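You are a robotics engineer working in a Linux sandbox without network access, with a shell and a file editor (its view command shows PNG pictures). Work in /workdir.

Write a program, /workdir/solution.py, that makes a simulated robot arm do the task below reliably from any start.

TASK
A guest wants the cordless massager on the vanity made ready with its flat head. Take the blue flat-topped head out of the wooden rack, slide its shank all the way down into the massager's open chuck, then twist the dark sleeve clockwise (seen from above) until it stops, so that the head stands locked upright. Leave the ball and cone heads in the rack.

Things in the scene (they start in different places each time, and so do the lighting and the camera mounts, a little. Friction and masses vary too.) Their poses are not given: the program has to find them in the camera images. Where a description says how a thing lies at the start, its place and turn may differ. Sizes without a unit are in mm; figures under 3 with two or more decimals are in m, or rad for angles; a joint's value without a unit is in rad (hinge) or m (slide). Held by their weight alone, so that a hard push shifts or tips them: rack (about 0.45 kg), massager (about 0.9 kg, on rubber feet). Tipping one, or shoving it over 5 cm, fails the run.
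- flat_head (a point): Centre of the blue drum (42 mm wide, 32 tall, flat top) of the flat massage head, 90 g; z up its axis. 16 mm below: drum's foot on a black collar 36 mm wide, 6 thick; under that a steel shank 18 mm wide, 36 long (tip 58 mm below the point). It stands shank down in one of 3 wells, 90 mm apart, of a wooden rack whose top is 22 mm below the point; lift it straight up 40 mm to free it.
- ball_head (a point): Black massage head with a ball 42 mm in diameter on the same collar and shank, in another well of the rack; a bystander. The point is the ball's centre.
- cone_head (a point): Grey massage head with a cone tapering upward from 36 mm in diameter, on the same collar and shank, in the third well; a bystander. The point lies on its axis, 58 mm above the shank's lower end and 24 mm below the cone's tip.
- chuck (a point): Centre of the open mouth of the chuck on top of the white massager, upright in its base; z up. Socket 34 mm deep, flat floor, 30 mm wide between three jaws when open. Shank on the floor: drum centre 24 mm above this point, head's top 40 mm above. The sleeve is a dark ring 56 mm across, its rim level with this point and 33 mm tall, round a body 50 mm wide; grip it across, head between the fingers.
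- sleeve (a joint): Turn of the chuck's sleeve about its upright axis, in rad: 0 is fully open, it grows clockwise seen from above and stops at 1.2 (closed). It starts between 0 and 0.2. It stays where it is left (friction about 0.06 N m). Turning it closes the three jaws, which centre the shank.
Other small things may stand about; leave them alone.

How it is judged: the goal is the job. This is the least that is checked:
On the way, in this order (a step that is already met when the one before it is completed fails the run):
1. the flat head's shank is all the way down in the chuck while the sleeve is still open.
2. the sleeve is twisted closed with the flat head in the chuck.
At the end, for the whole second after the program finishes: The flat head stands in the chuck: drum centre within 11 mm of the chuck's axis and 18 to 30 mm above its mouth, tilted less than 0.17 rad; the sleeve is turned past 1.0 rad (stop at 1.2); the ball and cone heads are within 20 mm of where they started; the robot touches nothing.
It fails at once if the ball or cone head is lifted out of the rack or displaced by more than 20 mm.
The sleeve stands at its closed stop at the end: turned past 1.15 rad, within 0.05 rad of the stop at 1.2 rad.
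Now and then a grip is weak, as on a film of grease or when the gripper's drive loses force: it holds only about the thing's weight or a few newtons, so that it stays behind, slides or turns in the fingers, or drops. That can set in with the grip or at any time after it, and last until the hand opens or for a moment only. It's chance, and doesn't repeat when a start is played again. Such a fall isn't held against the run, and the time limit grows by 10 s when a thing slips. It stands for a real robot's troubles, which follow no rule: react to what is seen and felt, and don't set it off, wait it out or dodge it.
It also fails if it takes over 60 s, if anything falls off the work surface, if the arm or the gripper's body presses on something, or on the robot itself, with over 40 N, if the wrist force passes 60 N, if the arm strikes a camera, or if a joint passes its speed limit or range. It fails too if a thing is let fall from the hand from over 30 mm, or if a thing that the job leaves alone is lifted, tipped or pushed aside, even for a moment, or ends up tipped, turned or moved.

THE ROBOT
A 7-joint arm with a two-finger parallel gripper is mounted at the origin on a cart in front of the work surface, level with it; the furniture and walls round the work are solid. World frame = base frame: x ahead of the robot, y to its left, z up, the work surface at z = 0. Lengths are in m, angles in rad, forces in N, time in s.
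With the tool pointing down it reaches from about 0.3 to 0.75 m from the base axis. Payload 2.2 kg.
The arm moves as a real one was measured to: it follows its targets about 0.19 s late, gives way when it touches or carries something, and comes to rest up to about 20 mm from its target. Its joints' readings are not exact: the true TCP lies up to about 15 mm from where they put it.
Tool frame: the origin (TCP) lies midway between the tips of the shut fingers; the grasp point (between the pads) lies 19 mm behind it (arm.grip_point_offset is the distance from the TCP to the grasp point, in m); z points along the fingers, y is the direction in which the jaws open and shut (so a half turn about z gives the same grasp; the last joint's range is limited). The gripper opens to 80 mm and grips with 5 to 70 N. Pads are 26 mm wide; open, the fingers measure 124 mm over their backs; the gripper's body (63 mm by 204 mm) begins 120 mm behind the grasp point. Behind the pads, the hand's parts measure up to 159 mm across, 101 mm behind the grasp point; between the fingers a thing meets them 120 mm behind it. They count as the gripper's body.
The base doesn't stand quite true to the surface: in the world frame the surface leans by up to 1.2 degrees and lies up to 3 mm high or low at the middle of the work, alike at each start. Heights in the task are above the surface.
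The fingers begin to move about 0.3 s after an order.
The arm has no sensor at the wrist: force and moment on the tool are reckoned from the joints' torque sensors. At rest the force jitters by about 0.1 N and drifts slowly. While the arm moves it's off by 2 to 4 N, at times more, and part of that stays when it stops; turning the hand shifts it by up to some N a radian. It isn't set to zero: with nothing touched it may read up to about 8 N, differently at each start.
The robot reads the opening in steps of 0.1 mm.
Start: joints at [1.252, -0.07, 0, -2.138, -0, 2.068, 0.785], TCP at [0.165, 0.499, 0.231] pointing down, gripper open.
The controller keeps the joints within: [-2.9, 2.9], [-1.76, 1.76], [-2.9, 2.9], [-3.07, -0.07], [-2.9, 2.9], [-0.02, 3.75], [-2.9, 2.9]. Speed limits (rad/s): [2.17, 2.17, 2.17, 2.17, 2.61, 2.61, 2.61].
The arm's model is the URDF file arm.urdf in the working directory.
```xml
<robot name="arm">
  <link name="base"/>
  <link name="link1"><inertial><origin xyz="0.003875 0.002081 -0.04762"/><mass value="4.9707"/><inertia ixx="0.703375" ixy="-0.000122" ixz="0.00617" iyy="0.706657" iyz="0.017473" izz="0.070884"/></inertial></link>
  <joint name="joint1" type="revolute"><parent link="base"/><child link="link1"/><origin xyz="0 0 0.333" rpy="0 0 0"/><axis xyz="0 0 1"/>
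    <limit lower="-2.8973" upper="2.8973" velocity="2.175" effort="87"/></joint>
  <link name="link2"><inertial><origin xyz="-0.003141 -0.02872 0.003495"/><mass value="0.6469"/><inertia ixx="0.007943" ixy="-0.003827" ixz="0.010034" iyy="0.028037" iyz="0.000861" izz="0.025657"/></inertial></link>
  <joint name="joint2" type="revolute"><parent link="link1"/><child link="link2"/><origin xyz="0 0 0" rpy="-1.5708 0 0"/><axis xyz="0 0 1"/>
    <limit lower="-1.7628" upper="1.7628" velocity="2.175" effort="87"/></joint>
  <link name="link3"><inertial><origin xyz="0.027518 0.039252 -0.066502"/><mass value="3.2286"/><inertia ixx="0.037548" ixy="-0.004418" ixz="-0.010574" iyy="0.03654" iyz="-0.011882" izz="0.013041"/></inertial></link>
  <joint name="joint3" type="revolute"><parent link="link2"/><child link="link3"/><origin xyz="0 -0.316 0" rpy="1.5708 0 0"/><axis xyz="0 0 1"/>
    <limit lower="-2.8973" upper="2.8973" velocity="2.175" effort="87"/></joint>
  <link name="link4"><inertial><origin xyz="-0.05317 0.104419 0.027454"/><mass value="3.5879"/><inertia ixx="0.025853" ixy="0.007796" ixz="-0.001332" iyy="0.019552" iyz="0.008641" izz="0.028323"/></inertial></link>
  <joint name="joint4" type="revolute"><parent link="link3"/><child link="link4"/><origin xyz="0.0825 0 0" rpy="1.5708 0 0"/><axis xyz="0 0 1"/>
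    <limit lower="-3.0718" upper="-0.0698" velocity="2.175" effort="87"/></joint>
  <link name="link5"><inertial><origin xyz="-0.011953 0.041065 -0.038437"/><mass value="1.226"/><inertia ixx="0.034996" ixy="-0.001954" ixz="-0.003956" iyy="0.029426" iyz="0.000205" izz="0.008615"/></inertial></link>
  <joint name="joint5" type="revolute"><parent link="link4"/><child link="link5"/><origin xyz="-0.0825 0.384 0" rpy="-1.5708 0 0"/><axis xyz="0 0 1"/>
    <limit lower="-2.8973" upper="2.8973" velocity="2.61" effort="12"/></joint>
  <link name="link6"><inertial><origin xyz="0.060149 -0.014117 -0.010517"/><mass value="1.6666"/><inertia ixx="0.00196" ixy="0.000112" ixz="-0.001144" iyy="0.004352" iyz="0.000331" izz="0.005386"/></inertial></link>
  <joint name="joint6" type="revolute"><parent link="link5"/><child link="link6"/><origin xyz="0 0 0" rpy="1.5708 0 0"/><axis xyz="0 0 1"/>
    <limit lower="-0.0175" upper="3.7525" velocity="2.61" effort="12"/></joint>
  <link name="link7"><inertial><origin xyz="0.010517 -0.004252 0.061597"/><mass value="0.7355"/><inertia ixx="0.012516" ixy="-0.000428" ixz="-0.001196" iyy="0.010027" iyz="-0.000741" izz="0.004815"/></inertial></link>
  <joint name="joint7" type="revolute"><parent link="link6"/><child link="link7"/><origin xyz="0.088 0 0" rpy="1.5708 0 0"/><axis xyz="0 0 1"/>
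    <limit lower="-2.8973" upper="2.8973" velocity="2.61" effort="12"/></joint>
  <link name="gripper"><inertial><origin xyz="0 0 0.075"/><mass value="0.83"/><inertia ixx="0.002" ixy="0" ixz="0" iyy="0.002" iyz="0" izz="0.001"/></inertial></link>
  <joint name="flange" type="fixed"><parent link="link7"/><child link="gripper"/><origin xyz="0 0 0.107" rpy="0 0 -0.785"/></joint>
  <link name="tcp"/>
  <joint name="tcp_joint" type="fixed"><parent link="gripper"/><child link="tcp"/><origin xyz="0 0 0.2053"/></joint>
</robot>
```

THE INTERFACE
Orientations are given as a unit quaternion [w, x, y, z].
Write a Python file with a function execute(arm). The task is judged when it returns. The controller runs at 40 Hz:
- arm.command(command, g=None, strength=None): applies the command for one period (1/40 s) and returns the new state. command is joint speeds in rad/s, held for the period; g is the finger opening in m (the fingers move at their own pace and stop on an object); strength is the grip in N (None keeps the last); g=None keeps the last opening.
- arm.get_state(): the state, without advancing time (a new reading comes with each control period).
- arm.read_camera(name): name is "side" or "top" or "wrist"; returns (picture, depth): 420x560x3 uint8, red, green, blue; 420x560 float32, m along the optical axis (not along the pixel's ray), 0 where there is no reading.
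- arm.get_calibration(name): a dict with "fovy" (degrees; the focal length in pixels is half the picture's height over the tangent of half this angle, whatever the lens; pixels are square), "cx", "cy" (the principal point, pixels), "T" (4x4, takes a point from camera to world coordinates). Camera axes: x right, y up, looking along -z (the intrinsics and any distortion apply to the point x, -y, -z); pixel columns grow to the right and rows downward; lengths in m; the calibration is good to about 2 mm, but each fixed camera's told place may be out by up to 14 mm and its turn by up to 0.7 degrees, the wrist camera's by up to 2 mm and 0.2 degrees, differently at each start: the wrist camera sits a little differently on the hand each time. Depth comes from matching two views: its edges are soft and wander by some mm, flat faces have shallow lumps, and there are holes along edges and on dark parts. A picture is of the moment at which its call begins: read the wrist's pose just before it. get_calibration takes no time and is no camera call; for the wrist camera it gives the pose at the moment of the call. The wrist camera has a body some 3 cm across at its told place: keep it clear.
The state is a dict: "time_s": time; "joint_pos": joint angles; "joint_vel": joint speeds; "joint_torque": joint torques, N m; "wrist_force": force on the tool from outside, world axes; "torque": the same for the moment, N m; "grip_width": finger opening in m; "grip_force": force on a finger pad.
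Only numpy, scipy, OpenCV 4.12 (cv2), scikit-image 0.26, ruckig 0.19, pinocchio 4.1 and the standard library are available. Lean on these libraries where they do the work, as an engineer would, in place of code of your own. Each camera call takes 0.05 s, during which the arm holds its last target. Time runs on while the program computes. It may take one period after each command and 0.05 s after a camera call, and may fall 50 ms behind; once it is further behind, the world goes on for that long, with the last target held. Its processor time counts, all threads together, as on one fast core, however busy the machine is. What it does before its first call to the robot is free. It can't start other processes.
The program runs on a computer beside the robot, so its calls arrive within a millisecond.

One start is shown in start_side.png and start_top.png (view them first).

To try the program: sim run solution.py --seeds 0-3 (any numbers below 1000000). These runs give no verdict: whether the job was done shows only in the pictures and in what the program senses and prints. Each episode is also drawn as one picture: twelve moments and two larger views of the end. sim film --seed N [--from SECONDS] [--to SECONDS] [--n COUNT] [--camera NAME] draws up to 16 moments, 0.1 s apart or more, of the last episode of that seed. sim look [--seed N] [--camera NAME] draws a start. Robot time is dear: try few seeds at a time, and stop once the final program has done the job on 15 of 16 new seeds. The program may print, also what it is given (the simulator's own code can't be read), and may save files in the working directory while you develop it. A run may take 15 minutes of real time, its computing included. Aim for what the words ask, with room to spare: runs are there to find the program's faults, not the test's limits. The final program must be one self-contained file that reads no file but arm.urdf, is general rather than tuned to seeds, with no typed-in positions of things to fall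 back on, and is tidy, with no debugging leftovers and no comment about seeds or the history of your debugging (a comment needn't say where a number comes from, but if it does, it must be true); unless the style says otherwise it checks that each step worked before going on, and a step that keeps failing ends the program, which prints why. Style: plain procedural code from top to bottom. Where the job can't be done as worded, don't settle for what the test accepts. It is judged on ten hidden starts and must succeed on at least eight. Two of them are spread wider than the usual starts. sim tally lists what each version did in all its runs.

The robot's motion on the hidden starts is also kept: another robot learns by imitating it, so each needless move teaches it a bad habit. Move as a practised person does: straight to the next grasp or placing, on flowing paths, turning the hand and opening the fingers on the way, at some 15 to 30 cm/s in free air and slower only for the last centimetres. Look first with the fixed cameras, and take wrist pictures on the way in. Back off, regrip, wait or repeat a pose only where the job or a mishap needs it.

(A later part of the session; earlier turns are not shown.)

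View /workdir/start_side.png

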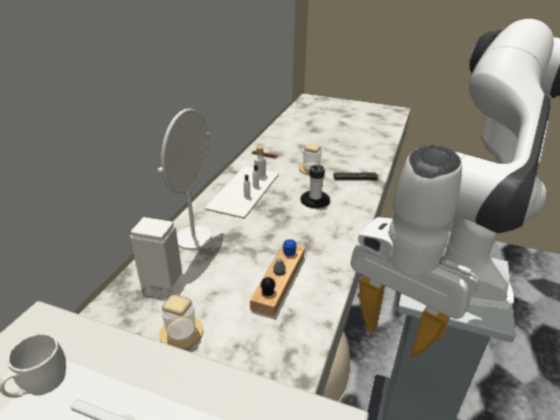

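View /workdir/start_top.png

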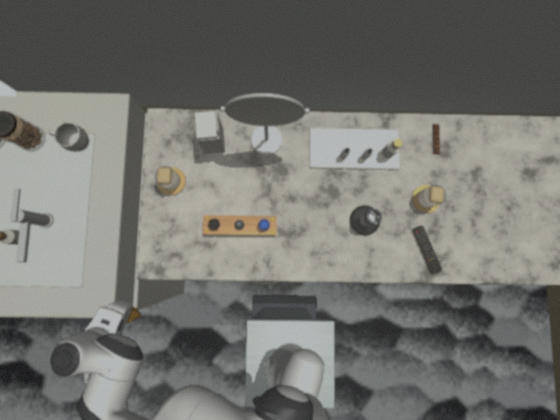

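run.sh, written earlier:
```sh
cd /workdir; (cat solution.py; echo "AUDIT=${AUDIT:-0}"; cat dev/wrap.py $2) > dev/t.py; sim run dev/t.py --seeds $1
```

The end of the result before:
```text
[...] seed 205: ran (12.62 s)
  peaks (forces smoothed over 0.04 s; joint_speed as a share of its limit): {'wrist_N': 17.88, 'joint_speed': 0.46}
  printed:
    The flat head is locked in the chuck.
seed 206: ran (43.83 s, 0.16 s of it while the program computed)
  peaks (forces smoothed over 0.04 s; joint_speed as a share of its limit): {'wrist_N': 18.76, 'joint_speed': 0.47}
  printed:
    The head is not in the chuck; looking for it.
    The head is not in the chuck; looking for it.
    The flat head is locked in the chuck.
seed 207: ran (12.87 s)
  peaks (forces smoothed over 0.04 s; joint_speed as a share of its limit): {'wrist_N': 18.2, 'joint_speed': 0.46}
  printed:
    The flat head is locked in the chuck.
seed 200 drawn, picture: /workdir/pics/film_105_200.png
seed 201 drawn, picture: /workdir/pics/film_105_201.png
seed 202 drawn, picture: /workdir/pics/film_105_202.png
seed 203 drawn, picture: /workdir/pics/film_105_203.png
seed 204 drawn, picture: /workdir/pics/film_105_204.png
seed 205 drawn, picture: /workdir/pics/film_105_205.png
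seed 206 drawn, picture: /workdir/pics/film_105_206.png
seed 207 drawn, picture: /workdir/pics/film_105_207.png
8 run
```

```bash
cd /workdir; sed -i 's/The work surface as (normal, offset), and/The work surface'"'"'s normal, and/' solution.py; sim film --seed 206 --from 3 --to 33 --n 16
```

View /workdir/pics/film_105_206.png

```text
picture: /workdir/pics/part_0_206.png
```

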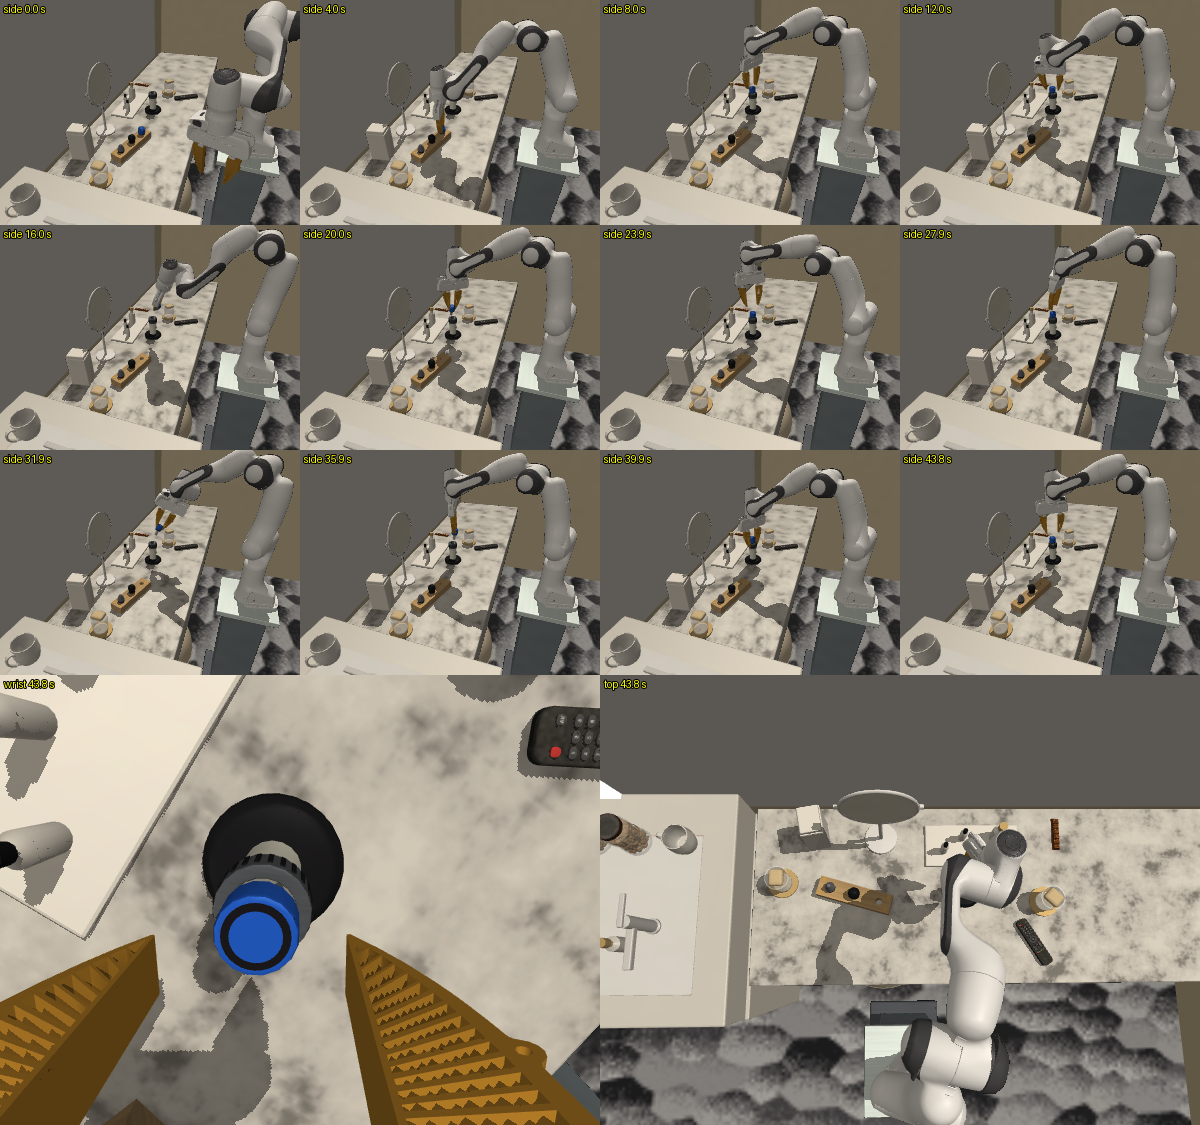

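```bash
cd /workdir; sim film --seed 206 --from 5 --to 24 --n 16 --camera wrist;  bash dev/run.sh 206 | cut -c1-150 | tail -28
```

```bash
cd /workdir; cp $(ls -t pics/part_*206.png | head -1) dev/a.png
```

View /workdir/dev/a.png

```text
picture: /workdir/pics/part_1_206.png
    21.93 measure_chuck [ 0.6255 -0.2058  0.1532]
    23.00 measure_head (([ 0.6151, -0.1941,  0.2442]), ([-0.627 ,  0.6078,  0.4874]))
    23.00 measure_chuck None
    26.20 measure_head (([ 0.6242, -0.2067,  0.204 ]), ([-0.0381,  0.0084,  0.9992]))
    26.20 measure_chuck [ 0.6271 -0.2179  0.1505]
    26.20 is_seated False
    26.57 measure_head (([ 0.6247, -0.2116,  0.2189]), ([-0.042,  0.013,  0.999]))
    26.57 measure_chuck [ 0.6266 -0.2189  0.1505]
    27.60 measure_head None
    27.60 measure_chuck [ 0.6261 -0.2189  0.1504]
    27.60 is_seated True
    27.60 insert_head True
    28.30 measure_head (([ 0.6263, -0.2185,  0.1755]), ([-0.0257,  0.0232,  0.9994]))
    28.30 measure_chuck [ 0.6261 -0.2184  0.1504]
    28.30 is_seated True
    28.30 choose_pose (([ 0.6269, -0.2194,  0.1224]), ([[ 0.9437, -0.3297,  0.0272],       [-0.3287, -0.9438, -0.0348],       [ 0.0371,  0.0239, -0.99
    30.10 measure_head (([ 0.6273, -0.219 ,  0.177 ]), ([-0.0335,  0.0216,  0.9992]))
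    30.10 measure_chuck [ 0.6265 -0.2173  0.1524]
    31.70 grip True
    33.80 twist_sleeve (np.float64(1.1818723158246718), True)
    35.27 measure_head (([ 0.6251, -0.2194,  0.177 ]), ([-0.0329,  0.0246,  0.9992]))
    35.27 measure_chuck [ 0.6256 -0.2198  0.152 ]
    35.27 is_seated True
    The flat head is locked in the chuck.
    END 35.27
    LOG 11313
seed 206 drawn, picture: /workdir/pics/film_106_206.png
1 run
```

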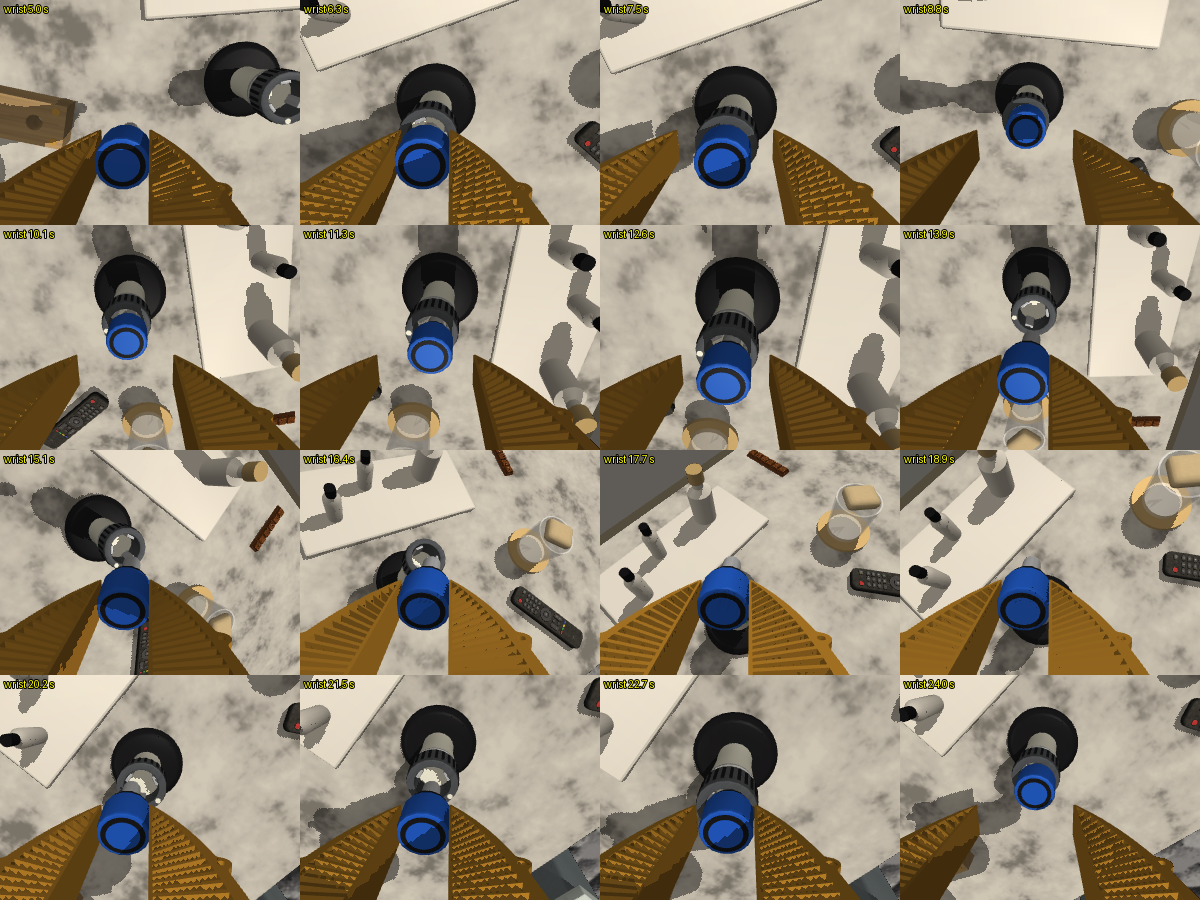

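```bash
cd /workdir; cat > dev/v.py <<'E'
from audit import *
ims=[]
for p in pickle.load(open('dev/log_11313.pkl','rb'))[1][2:10]:
    V=view(p); print(p[0],round(p[4]['time_s'],2),measure_head(V,V['position'],.12))
    c=np.s_[190:390,140:340]; ims.append(cv2.resize(np.vstack([p[2][c][...,::-1],np.dstack([V['blue'][c]*255]*3).astype('u1')]),None,fx=2,fy=2,interpolation=0))
cv2.imwrite('dev/a.png',np.vstack([np.hstack(ims[:4]),np.hstack(ims[4:])]))
p=pickle.load(open('dev/log_11313.pkl','rb'))[1][6]; print(p[2][255:355:2,225].tolist())
E
python3 dev/v.py
```

View /workdir/dev/a.png

```text
wrist 2.55 (array([0.5947, 0.1043, 0.0695]), array([-0.039 ,  0.0203,  0.999 ]))
wrist 5.33 (array([ 0.6182, -0.1376,  0.2372]), array([-0.0337,  0.0101,  0.9994]))
wrist 5.62 (array([ 0.6253, -0.2046,  0.243 ]), array([-0.029 ,  0.0215,  0.9993]))
wrist 6.8 (array([ 0.6266, -0.2167,  0.1769]), array([-0.0298,  0.0211,  0.9993]))
wrist 7.47 None
wrist 7.53 None
wrist 7.79 None
wrist 16.3 (array([ 0.6226, -0.2198,  0.176 ]), array([-0.0386,  0.0501,  0.998 ]))
[[31, 54, 101], [32, 54, 103], [31, 54, 104], [33, 55, 106], [32, 56, 106], [32, 56, 108], [32, 58, 113], [33, 64, 127], [43, 88, 177], [45, 94, 190], [43, 92, 188], [43, 92, 187], [39, 84, 173], [37, 41, 57], [38, 41, 56], [38, 41, 56], [38, 40, 55], [38, 40, 55], [38, 62, 119], [42, 90, 186], [43, 90, 185], [41, 88, 183], [43, 90, 185], [42, 90, 185], [43, 90, 185], [43, 90, 185], [43, 90, 185], [43, 89, 185], [43, 90, 185], [44, 90, 185], [45, 91, 185], [44, 90, 185], [45, 90, 185], [46, 90, 185], [45, 91, 186], [39, 66, 128], [39, 60, 113], [41, 62, 114], [41, 62, 113], [41, 62, 113], [41, 62, 113], [42, 62, 113], [43, 63, 113], [43, 62, 113], [44, 63, 113], [44, 63, 113], [45, 63, 113], [46, 64, 113], [45, 64, 112], [45, 54, 82]]
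```

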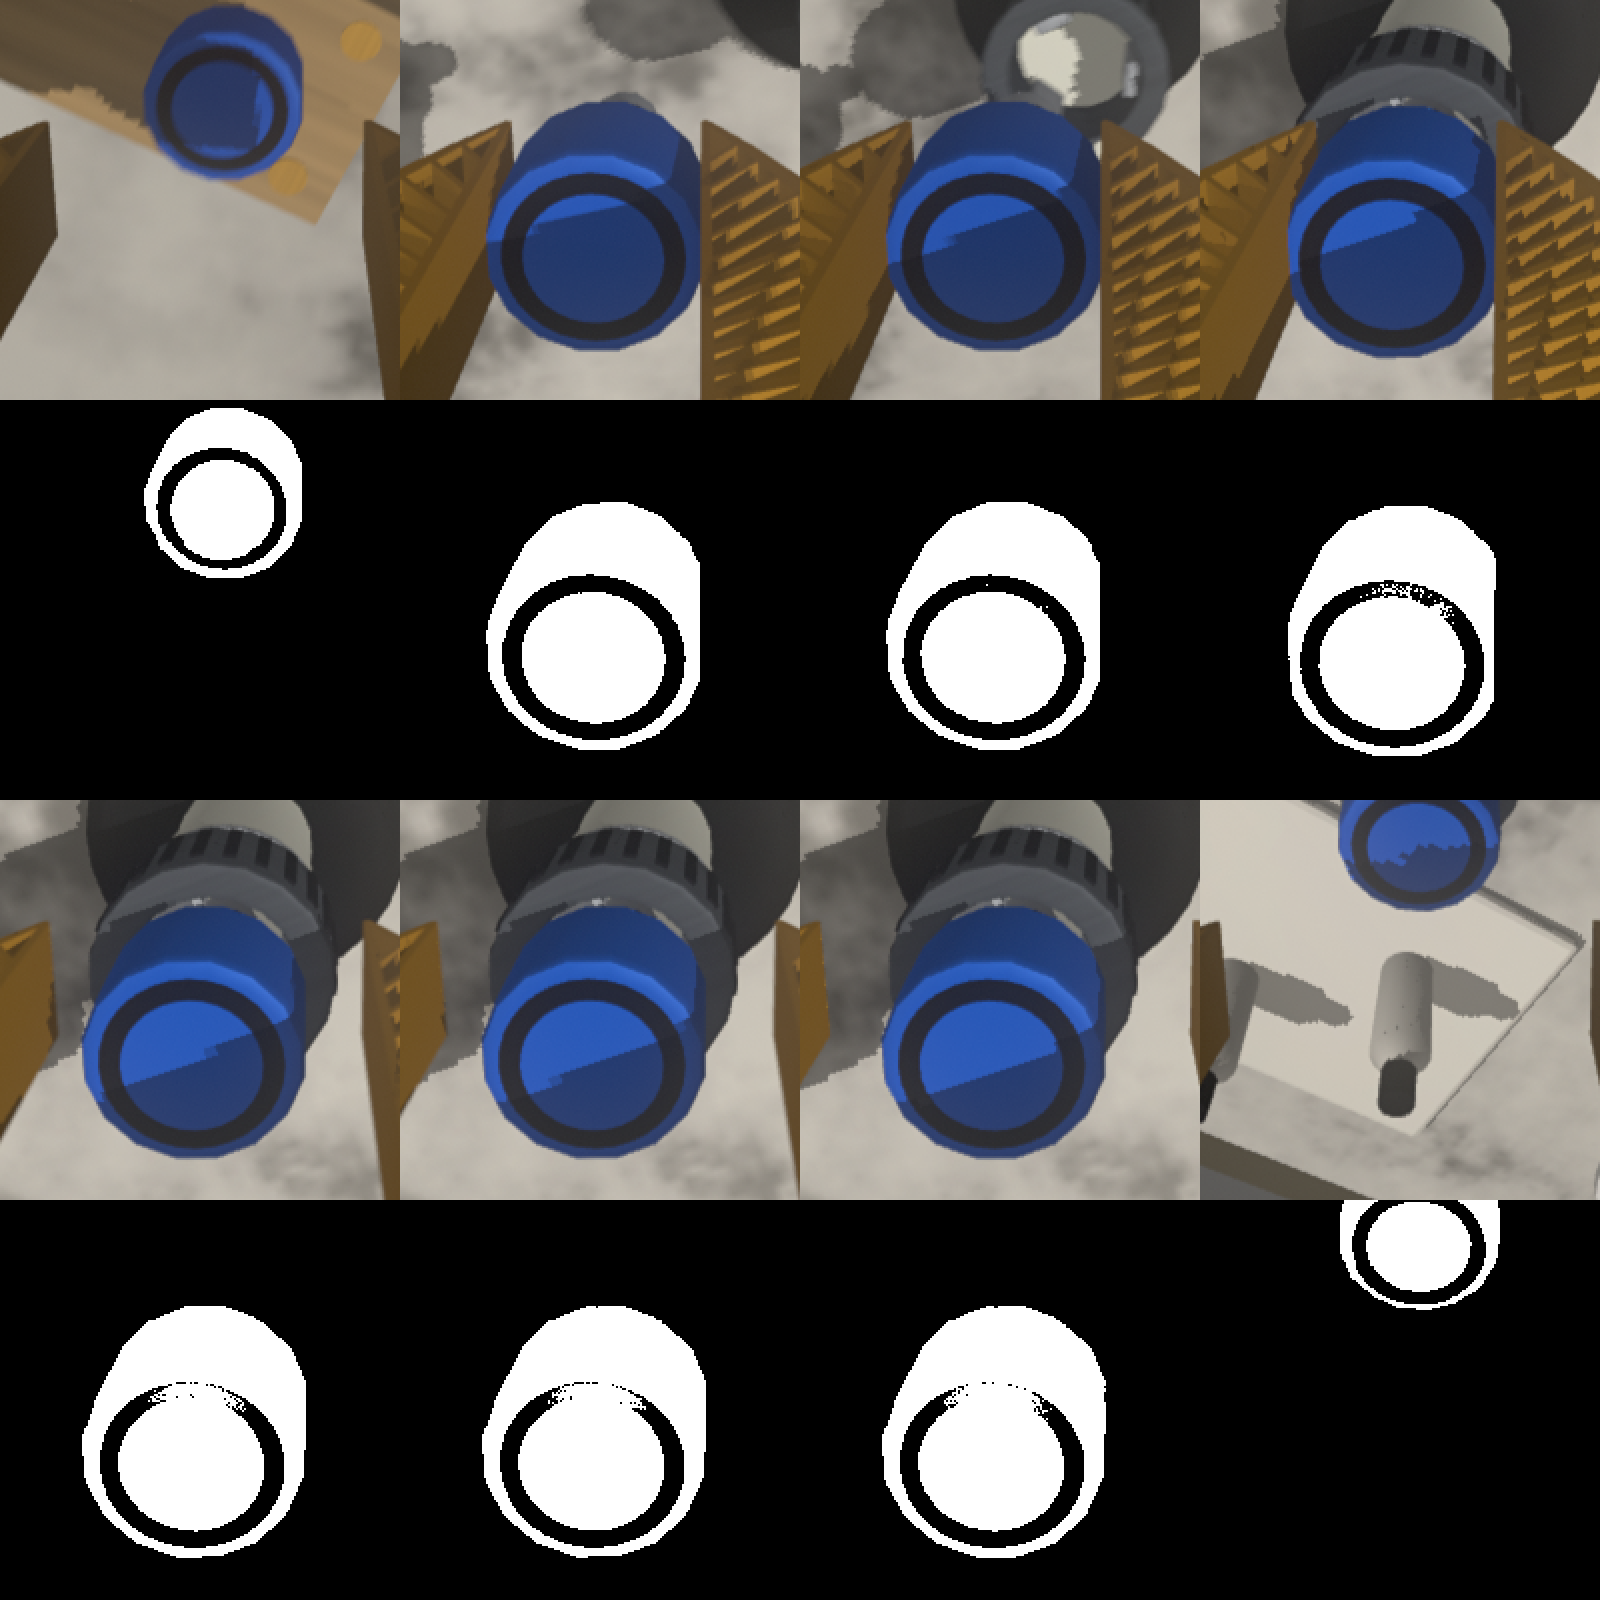

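```bash
cd /workdir; cp solution.py dev/old.py; PYTHONPATH=dev python3 - <<'E'
from ed import *
rep('''    return {"points": points, "eye"''','''    blueness = (blue - np.maximum(red, green)) / (blue + 30)
    return {"points": points, "eye"''')
rep('''"blue": blue - np.maximum(red, green) > 0.22 * (blue + 10),''','''"blueness": blueness, "blue": blueness > 0.17,''')
rep('''    for patch in blobs(view["blue"], 300):
''','''    # Glare and blur tint the ring, so the level of blue that parts the disc from the rest varies.
    levels = (0.26, 0.32, 0.2, 0.38, 0.14)
    for patch in (patch for level in levels for patch in blobs(view["blueness"] > level, 300)):
''')
rep('''    return fit.x[:3], unit(fit.x[3:])''','''    DBG=(np.median(np.abs(fit.fun[:len(blue)])), np.median(np.abs(fit.fun[len(blue):])));print(np.round(DBG,4),end=' ')
    return fit.x[:3], unit(fit.x[3:])''')
save()
E
cat > dev/v.py <<'E'
from audit import *
import old,time
n=[0,0,0];ds=[];ts=[]
for f in sorted(glob.glob('dev/log_*.pkl')):
  try: pics=pickle.load(open(f,'rb'))[1]
  except Exception: continue
  V=view(pics[0]); d=np.linalg.norm(spot_head(V)-old.spot_head(old.look(types.SimpleNamespace(get_calibration=lambda n:pics[0][1],get_state=lambda:pics[0][4],read_camera=lambda n:pics[0][2:4]),'top')))
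  if d>.003: print('TOP',f,d)
  for i,p in enumerate(pics[2:]):
    if p[0]!='wrist': continue
    V=view(p); g=spot_head(V)
    if g is None: continue
    t=time.process_time(); a=measure_head(V,g,.04); ts.append(time.process_time()-t)
    b=old.measure_head(old.look(types.SimpleNamespace(get_calibration=lambda n:p[1],get_state=lambda:p[4],read_camera=lambda n:p[2:4]),'wrist'),g,.04)
    n[0]+=1;n[1]+=a is not None;n[2]+=b is not None
    if a and b: ds.append(np.linalg.norm(a[0]-b[0]))
    if (a is None) and (b or i==0 or p[4]['grip_force']>5): print('MISS',f,p[4]['time_s'],b is not None)
    if p[4]['grip_width']>.05 and (a is None or i in(0,4)):
        r=measure_fallen(V,g)
        if r: print(f[8:13],round(p[4]['time_s'],1),r[1].round(2),'FALSE' if a and a[1]@r[1]<.9 else '')
print(n,np.percentile(ds,[50,99,100]),np.percentile(ts,[50,100]))
E
OMP_NUM_THREADS=1 python3 -W ignore dev/v.py
```

```text
[0.0006 0.0006] 00282 5.8 [-0.38  0.85  0.35] 
[0.0006 0.0006] 00282 6.0 [-0.38  0.86  0.35] 
[0.0008 0.0017] 00282 8.1 [ 0.24 -0.91 -0.33] FALSE
MISS dev/log_00282.pkl 15.1833 False
MISS dev/log_00679.pkl 6.3 False
[0.0012 0.0061] 04092 2.1 [ 0.99 -0.1   0.03] FALSE
[0.0006 0.0006] 04092 7.2 [ 0.34 -0.9   0.28] 
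MISS dev/log_04092.pkl 17.0167 False
MISS dev/log_10547.pkl 5.325 False
MISS dev/log_10547.pkl 5.625 False
[0.0011 0.0059] 10547 7.5 [-0.02  0.3   0.95] 
MISS dev/log_11313.pkl 5.325 False
MISS dev/log_11313.pkl 5.625 False
[0.0023 0.0023] 11313 7.5 [-0.81 -0.29  0.51] FALSE
MISS dev/log_11313.pkl 21.875 False
[0.0007 0.0091] 11743 2.3 [ 0.15 -0.01 -0.99] FALSE
MISS dev/log_11743.pkl 5.0 False
MISS dev/log_11743.pkl 5.275 False
[0.0013 0.0043] 11743 7.0 [-0.05  0.35  0.94] 
MISS dev/log_14192.pkl 6.025 False
MISS dev/log_15301.pkl 4.925 False
[0.0012 0.0061] 15301 6.6 [-0.    0.29  0.96] 
[0.0009 0.008 ] 17270 2.8 [ 0.18 -0.13 -0.98] FALSE
MISS dev/log_17270.pkl 5.2 False
[0.0012 0.005 ] 17270 6.9 [-0.01  0.37  0.93] 
MISS dev/log_21019.pkl 6.0 False
[0.0006 0.0117] 21019 7.7 [-0.13 -0.03  0.99] 
MISS dev/log_21870.pkl 5.725 False
MISS dev/log_21870.pkl 6.05 False
[0.0023 0.0022] 21870 7.9 [-0.86 -0.18  0.47] FALSE
[0.0012 0.0086] 25449 2.4 [ 0.98 -0.19 -0.02] FALSE
MISS dev/log_25449.pkl 18.775 False
MISS dev/log_25449.pkl 19.1 False
[0.0006 0.0005] 30494 6.2 [-0.16  0.89  0.43] 
MISS dev/log_30494.pkl 15.325 False
MISS dev/log_30865.pkl 5.45 False
MISS dev/log_30865.pkl 5.8 False
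MISS dev/log_37244.pkl 5.025 False
MISS dev/log_37244.pkl 5.3 False
[0.0012 0.0045] 37244 7.2 [-0.29 -0.16  0.94] 
[0.0005 0.0128] 38035 1.9 [-0.05  0.03  1.  ] 
MISS dev/log_38035.pkl 11.55 False
MISS dev/log_38035.pkl 11.85 False
[0.0007 0.0008] 42435 5.7 [ 0.87 -0.49  0.06] 
[0.0006 0.0009] 42435 5.8 [ 0.87 -0.49  0.05] 
MISS dev/log_46233.pkl 5.525 False
[0.0022 0.0027] 46233 7.2 [-0.73 -0.52  0.44] FALSE
MISS dev/log_49894.pkl 5.3 False
[0.0011 0.0053] 49894 7.5 [-0.02  0.33  0.94] 
MISS dev/log_55146.pkl 5.025 False
[0.0011 0.0063] 55146 6.9 [-0.05  0.3   0.95] 
MISS dev/log_59973.pkl 5.65 False
[0.0023 0.0021] 59973 7.3 [-0.78 -0.43  0.45] FALSE
[0.0006 0.0008] 65082 6.1 [-0.49 -0.87 -0.01] 
[0.0006 0.0007] 65082 6.3 [-0.49 -0.87 -0.  ] 
[0.0004 0.0006] 65082 8.7 [-0.47 -0.88  0.01] 
MISS dev/log_65082.pkl 14.775 False
MISS dev/log_65082.pkl 16.025 False
[0.0011 0.0097] 67705 2.1 [ 0.99 -0.16  0.02] FALSE
[0.0006 0.001 ] 67705 4.5 [ 0.16 -0.53 -0.83] 
[0.0005 0.0004] 67705 4.8 [ 0.03  0.01 -1.  ] 
[0.0005 0.0005] 67705 5.0 [ 0.06  0.02 -1.  ] 
[0.0004 0.0005] 67705 7.2 [ 0.04 -0.01 -1.  ] 
[0.0004 0.0005] 67705 14.1 [0.95 0.08 0.3 ] 
[0.0004 0.0004] 67705 14.3 [0.95 0.08 0.3 ] 
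MISS dev/log_67705.pkl 24.4917 False
[0.0007 0.0008] 71224 4.8 [ 0.52 -0.82  0.25] 
MISS dev/log_74708.pkl 5.45 False
MISS dev/log_74708.pkl 5.75 False
[0.0022 0.002 ] 74708 7.4 [-0.82 -0.34  0.46] FALSE
[0.0016 0.0055] 74801 2.4 [ 0.41 -0.02 -0.91] FALSE
[0.0007 0.001 ] 74801 6.2 [-0.41 -0.91  0.03] 
[0.0007 0.001 ] 74801 6.4 [-0.39 -0.92  0.03] 
[0.0009 0.0009] 83827 5.5 [-0.08  0.25 -0.96] 
[0.0006 0.0005] 83827 5.8 [ 0.07 -0.02 -1.  ] 
[0.0007 0.0006] 83827 6.0 [ 0.09 -0.03 -1.  ] 
[0.0006 0.0006] 97046 6.5 [ 0.25  0.87 -0.43] 
[0.0005 0.0006] 97046 6.7 [ 0.25  0.87 -0.43] 
MISS dev/log_k.pkl 6.0 False
[0.0006 0.0117] k.pkl 7.7 [-0.13 -0.03  0.99] 
[256, 190, 181] [0.     0.0003 0.0004] [0.0064 0.0292]
```

```bash
cd /workdir; PYTHONPATH=dev python3 - <<'E'
from ed import *
between("    DBG=","\n\n\ndef measure_chuck",'''    misfit = max(np.median(np.abs(part)) for part in np.split(fit.fun, [len(blue)]))
    return (fit.x[:3], unit(fit.x[3:])) if misfit < 0.0014 else None''')
save()
E
sed -i "s/    if g is None: continue/    if p[4]['grip_force']>5: g=V['position']\n    if g is None: continue/" dev/v.py; OMP_NUM_THREADS=1 python3 -W ignore dev/v.py | grep -E "MISS|FALSE|TOP|^\[" ; grep -n "print\|DBG" solution.py; sim run solution.py --seeds 206; sim run solution.py --seeds 300-307 --film | grep -v printed
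```

```text
[278, 247, 237] [0.     0.0003 0.0004] [0.0064 0.0276]
762:        print("The head is not in the chuck; looking for it.")
838:        print("The sleeve's stop wasn't felt.")
852:        print("The flat head is locked in the chuck.")
854:        print("Stopped:", reason)
seed 206: ran (19.25 s)
  peaks (forces smoothed over 0.04 s; joint_speed as a share of its limit): {'wrist_N': 16.75, 'joint_speed': 0.46}
  printed:
    The head is not in the chuck; looking for it.
    The head is not in the chuck; looking for it.
    The flat head is locked in the chuck.
seed 206 drawn, picture: /workdir/pics/film_107_206.png
1 run
seed 300: ran (12.4 s)
  peaks (forces smoothed over 0.04 s; joint_speed as a share of its limit): {'wrist_N': 17.44, 'joint_speed': 0.46}
    The flat head is locked in the chuck.
seed 301: ran (13.25 s)
  peaks (forces smoothed over 0.04 s; joint_speed as a share of its limit): {'wrist_N': 16.99, 'joint_speed': 0.46}
    The flat head is locked in the chuck.
seed 302: ran (13.17 s)
  peaks (forces smoothed over 0.04 s; joint_speed as a share of its limit): {'wrist_N': 15.63, 'joint_speed': 0.46}
    The flat head is locked in the chuck.
seed 303: ran (13.15 s)
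  peaks (forces smoothed over 0.04 s; joint_speed as a share of its limit): {'wrist_N': 17.52, 'joint_speed': 0.46}
    The flat head is locked in the chuck.
seed 304: ran (12.25 s)
  peaks (forces smoothed over 0.04 s; joint_speed as a share of its limit): {'wrist_N': 17.04, 'joint_speed': 0.46}
    The flat head is locked in the chuck.
seed 305: ran (13.12 s)
  peaks (forces smoothed over 0.04 s; joint_speed as a share of its limit): {'wrist_N': 16.8, 'joint_speed': 0.46}
    The flat head is locked in the chuck.
seed 306: ran (13.42 s)
  peaks (forces smoothed over 0.04 s; joint_speed as a share of its limit): {'wrist_N': 16.94, 'joint_speed': 0.46}
    The flat head is locked in the chuck.
seed 307: ran (13.35 s)
  peaks (forces smoothed over 0.04 s; joint_speed as a share of its limit): {'wrist_N': 17.3, 'joint_speed': 0.46}
    The flat head is locked in the chuck.
seed 300 drawn, picture: /workdir/pics/film_115_300.png
seed 301 drawn, picture: /workdir/pics/film_115_301.png
seed 302 drawn, picture: /workdir/pics/film_115_302.png
seed 303 drawn, picture: /workdir/pics/film_115_303.png
seed 304 drawn, picture: /workdir/pics/film_115_304.png
seed 305 drawn, picture: /workdir/pics/film_115_305.png
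seed 306 drawn, picture: /workdir/pics/film_115_306.png
seed 307 drawn, picture: /workdir/pics/film_115_307.png
8 run
```

```bash
cd /workdir; f=$(sim film --seed 206 --from 2.5 --to 15 --n 16 --camera wrist | awk '{print $2}'); cp $f dev/a.png; bash dev/run.sh 206 | cut -c1-130; wc -l solution.py
```

View /workdir/dev/a.png

```text
seed 206: ran (13.17 s)
  peaks (forces smoothed over 0.04 s; joint_speed as a share of its limit): {'wrist_N': 17.24, 'joint_speed': 0.46}
  printed:
    0.05 spot_head [0.5805 0.1067 0.0491]
    0.05 spot_chuck [ 0.6165 -0.2125  0.1198]
    0.05 choose_pose (([0.5807, 0.1065, 0.0351]), ([[ 0.9835,  0.1806,  0.0107],       [ 0.1808, -0.9834, -0.0153],       [ 0.0078
    2.20 spot_head [0.5958 0.1041 0.0744]
    2.60 measure_head (([0.5946, 0.1041, 0.0695]), ([-0.0388,  0.0193,  0.9991]))
    3.73 grip True
    3.73 choose_pose (([ 0.6288, -0.2135,  0.2392]), ([[ 0.9462, -0.3215,  0.0363],       [-0.3211, -0.9469, -0.0157],       [ 0.0
    5.33 carry_head True
    5.38 measure_head (([ 0.6182, -0.1378,  0.2374]), ([-0.0337,  0.0104,  0.9994]))
    5.38 measure_chuck [ 0.6275 -0.2168  0.1529]
    5.67 measure_head (([ 0.6253, -0.2046,  0.2432]), ([-0.0286,  0.0212,  0.9994]))
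    5.67 measure_chuck [ 0.6271 -0.2173  0.152 ]
    6.67 measure_head (([ 0.6264, -0.2166,  0.1767]), ([-0.0312,  0.0197,  0.9993]))
    6.67 measure_chuck [ 0.6261 -0.2168  0.152 ]
    6.67 is_seated True
    6.67 insert_head True
    7.35 measure_head (([ 0.6279, -0.217 ,  0.1768]), ([-0.0336,  0.0257,  0.9991]))
    7.35 measure_chuck [ 0.6266 -0.2163  0.1521]
    7.35 is_seated True
    8.35 grip True
    10.40 twist_sleeve (np.float64(1.1823212296781378), True)
    11.88 measure_head (([ 0.6255, -0.2192,  0.177 ]), ([-0.0482,  0.0439,  0.9979]))
    11.88 measure_chuck [ 0.6261 -0.2193  0.1521]
    11.88 is_seated True
    The flat head is locked in the chuck.
    END 11.88
    LOG 11313
seed 206 drawn, picture: /workdir/pics/film_116_206.png
1 run
854 solution.py
```

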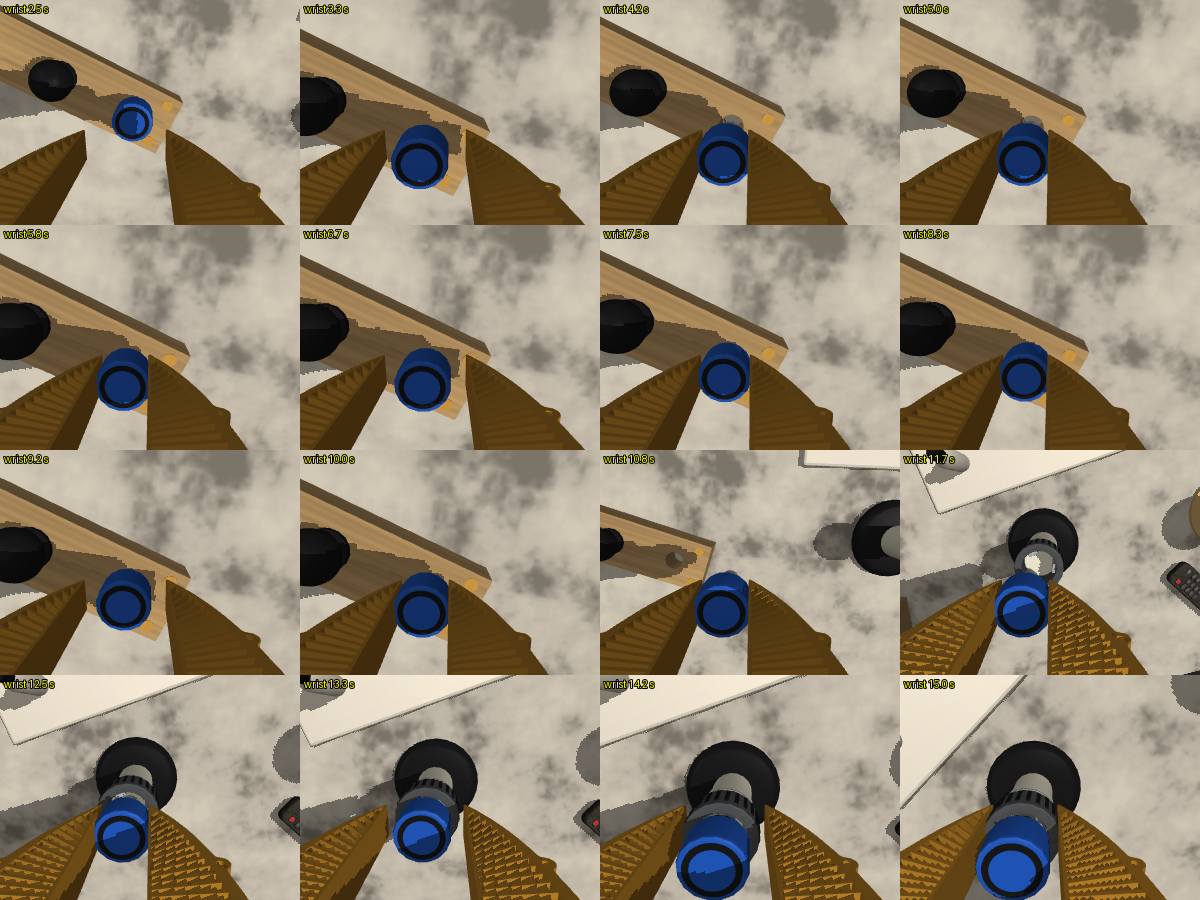

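```bash
cd /workdir; cat > dev/v.py <<'E'
from u import *
o=[]
for f in sorted(glob.glob('dev/log_*.pkl')):
    log=pickle.load(open(f,'rb'))[0]; i=[k for k,l in enumerate(log) if l[0]['grip_force']>20][0]
    if all(l[2]==0 for l in log[i:i+25]): o.append(round(min(l[0]['grip_force'] for l in log[i+2:i+25]),1))
print(o)
E
python3 dev/v.py; sim run solution.py --seeds 308-315 --film | grep -vE "printed|drawn"; sim tally | tail -8; python3 - <<'E'
import cv2,glob,numpy as np
t=[cv2.resize(cv2.imread(glob.glob('pics/film_*_%d.png'%s)[0])[675:],None,fx=.55,fy=.55,interpolation=cv2.INTER_AREA) for s in range(300,316)]; t+=[t[0]*0]*2
cv2.imwrite('dev/a.png',np.vstack([np.hstack(t[i:i+3]) for i in range(0,18,3)]))
E
```

View /workdir/dev/a.png

```text
[40.0, 40.0, 40.0, 40.0, 40.0, 24.3, 40.0, 40.0, 40.0, 14.0, 40.0, 40.0, 40.0, 40.0, 40.0, 40.0, 40.0, 40.0, 40.0, 40.0, 40.0, 40.0, 40.0, 40.0, 40.0]
seed 308: ran (12.5 s)
  peaks (forces smoothed over 0.04 s; joint_speed as a share of its limit): {'wrist_N': 18.28, 'joint_speed': 0.46}
    The flat head is locked in the chuck.
seed 309: ran (12.62 s)
  peaks (forces smoothed over 0.04 s; joint_speed as a share of its limit): {'wrist_N': 17.6, 'joint_speed': 0.46}
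    The flat head is locked in the chuck.
seed 310: ran (13.07 s)
  peaks (forces smoothed over 0.04 s; joint_speed as a share of its limit): {'wrist_N': 17.16, 'joint_speed': 0.46}
    The flat head is locked in the chuck.
seed 311: ran (12.45 s)
  peaks (forces smoothed over 0.04 s; joint_speed as a share of its limit): {'wrist_N': 17.7, 'joint_speed': 0.46}
    The flat head is locked in the chuck.
seed 312: ran (13.47 s)
  peaks (forces smoothed over 0.04 s; joint_speed as a share of its limit): {'wrist_N': 17.08, 'joint_speed': 0.46}
    The flat head is locked in the chuck.
seed 313: ran (12.5 s)
  peaks (forces smoothed over 0.04 s; joint_speed as a share of its limit): {'wrist_N': 17.91, 'joint_speed': 0.46}
    The flat head is locked in the chuck.
seed 314: ran (13.02 s)
  peaks (forces smoothed over 0.04 s; joint_speed as a share of its limit): {'wrist_N': 17.23, 'joint_speed': 0.46}
    The flat head is locked in the chuck.
seed 315: ran (12.4 s)
  peaks (forces smoothed over 0.04 s; joint_speed as a share of its limit): {'wrist_N': 17.53, 'joint_speed': 0.46}
    The flat head is locked in the chuck.
8 run
version 19, dev/sv.py: 32 runs, on seeds 100-131; peak wrist force 0 N, highest fall 0 mm, largest shift of a thing to be left alone 0 mm
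version 20, dev/sv2.py: 7 runs, on seeds 100,109,114,116,119,127,131; peak wrist force 0 N, highest fall 0 mm, largest shift of a thing to be left alone 0 mm
version 21, dev/t.py: 4 runs, on seeds 100,108,122,124; peak wrist force 17 N, highest fall 0 mm, largest shift of a thing to be left alone 0 mm
version 22, dev/t.py: 1 runs, on seeds 124; peak wrist force 27 N, highest fall 0 mm, largest shift of a thing to be left alone 0 mm
version 23, solution.py: 8 runs, on seeds 200-207; peak wrist force 19 N, highest fall 0 mm, largest shift of a thing to be left alone 0 mm
version 24, dev/t.py: 1 runs, on seeds 206; peak wrist force 18 N, highest fall 0 mm, largest shift of a thing to be left alone 0 mm
version 25, solution.py as it stands: 17 runs, on seeds 206,300-315; peak wrist force 18 N, highest fall 0 mm, largest shift of a thing to be left alone 0 mm
version 26, dev/t.py: 1 runs, on seeds 206; peak wrist force 17 N, highest fall 0 mm, largest shift of a thing to be left alone 0 mm
```

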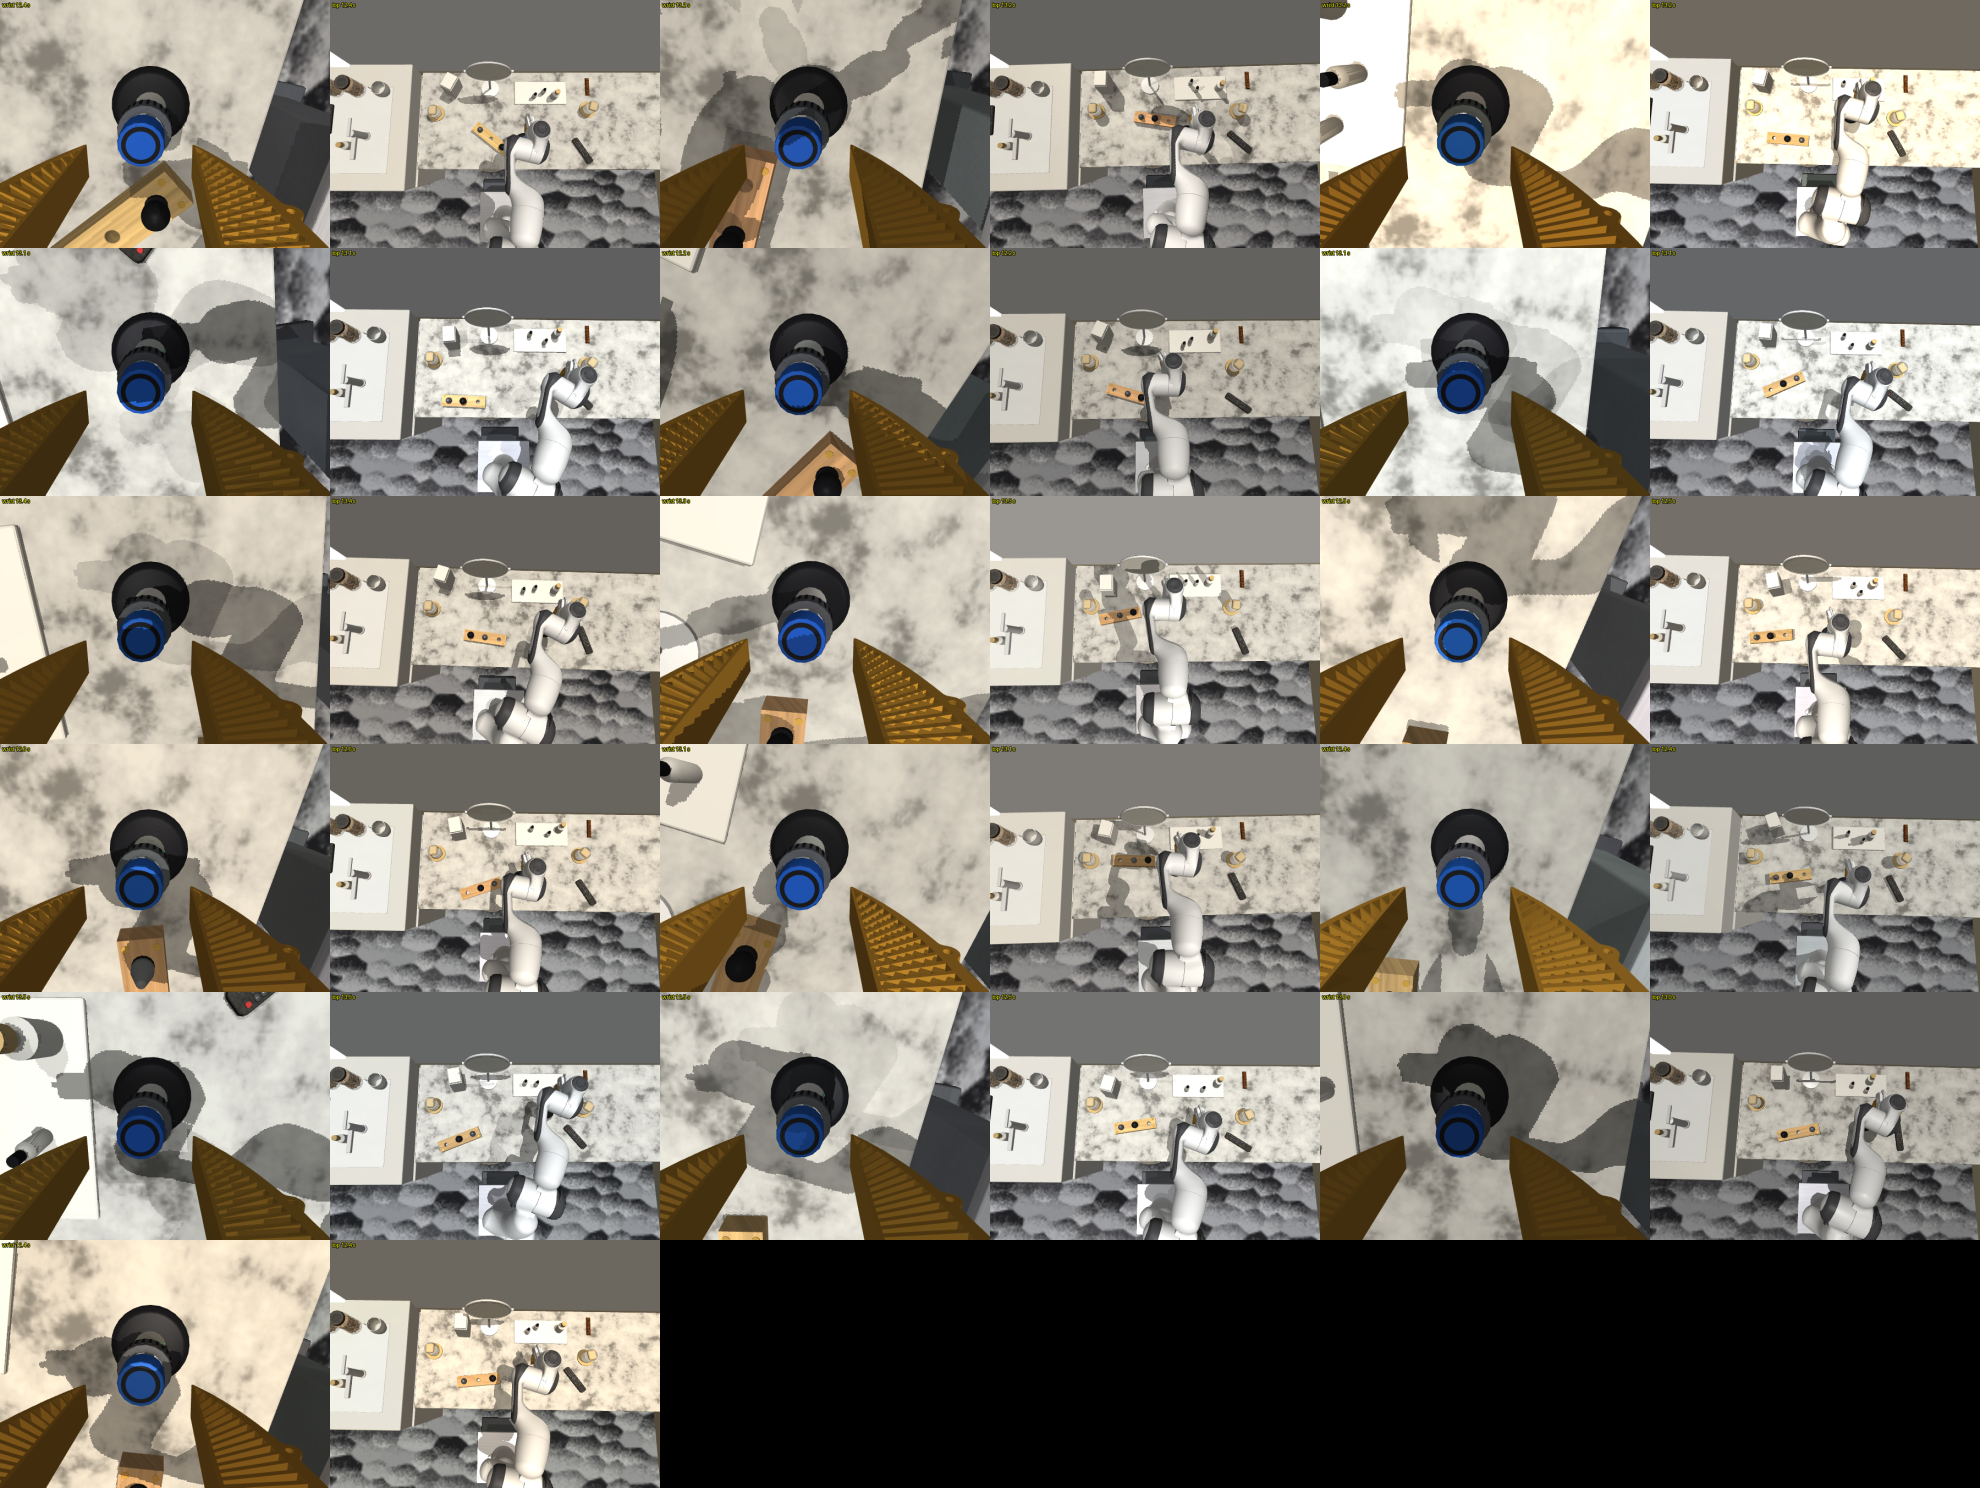

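```bash
cd /workdir; sim tally | head -19 | cut -c1-190; rm -rf __pycache__; grep -nic "seed\|debug" solution.py
```

```text
versions 1-14: 46 runs
version 15, dev/t.py: 3 runs, on seeds 25,27,30; peak wrist force 18 N, highest fall 37 mm, largest shift of a thing to be left alone 3 mm
version 16, dev/t.py: 1 runs, on seeds 24; peak wrist force 2 N, highest fall 87 mm, largest shift of a thing to be left alone 0 mm
version 17, dev/t.py: 2 runs, on seeds 25,30; peak wrist force 18 N, highest fall 43 mm, largest shift of a thing to be left alone 2 mm
version 18, dev/t.py: 1 runs, on seeds 30; peak wrist force 18 N, highest fall 37 mm, largest shift of a thing to be left alone 0 mm
version 19, dev/sv.py: 32 runs, on seeds 100-131; peak wrist force 0 N, highest fall 0 mm, largest shift of a thing to be left alone 0 mm
version 20, dev/sv2.py: 7 runs, on seeds 100,109,114,116,119,127,131; peak wrist force 0 N, highest fall 0 mm, largest shift of a thing to be left alone 0 mm
version 21, dev/t.py: 4 runs, on seeds 100,108,122,124; peak wrist force 17 N, highest fall 0 mm, largest shift of a thing to be left alone 0 mm
version 22, dev/t.py: 1 runs, on seeds 124; peak wrist force 27 N, highest fall 0 mm, largest shift of a thing to be left alone 0 mm
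version 23, solution.py: 8 runs, on seeds 200-207; peak wrist force 19 N, highest fall 0 mm, largest shift of a thing to be left alone 0 mm
version 24, dev/t.py: 1 runs, on seeds 206; peak wrist force 18 N, highest fall 0 mm, largest shift of a thing to be left alone 0 mm
version 25, solution.py as it stands: 17 runs, on seeds 206,300-315; peak wrist force 18 N, highest fall 0 mm, largest shift of a thing to be left alone 0 mm
version 26, dev/t.py: 1 runs, on seeds 206; peak wrist force 17 N, highest fall 0 mm, largest shift of a thing to be left alone 0 mm
0
```

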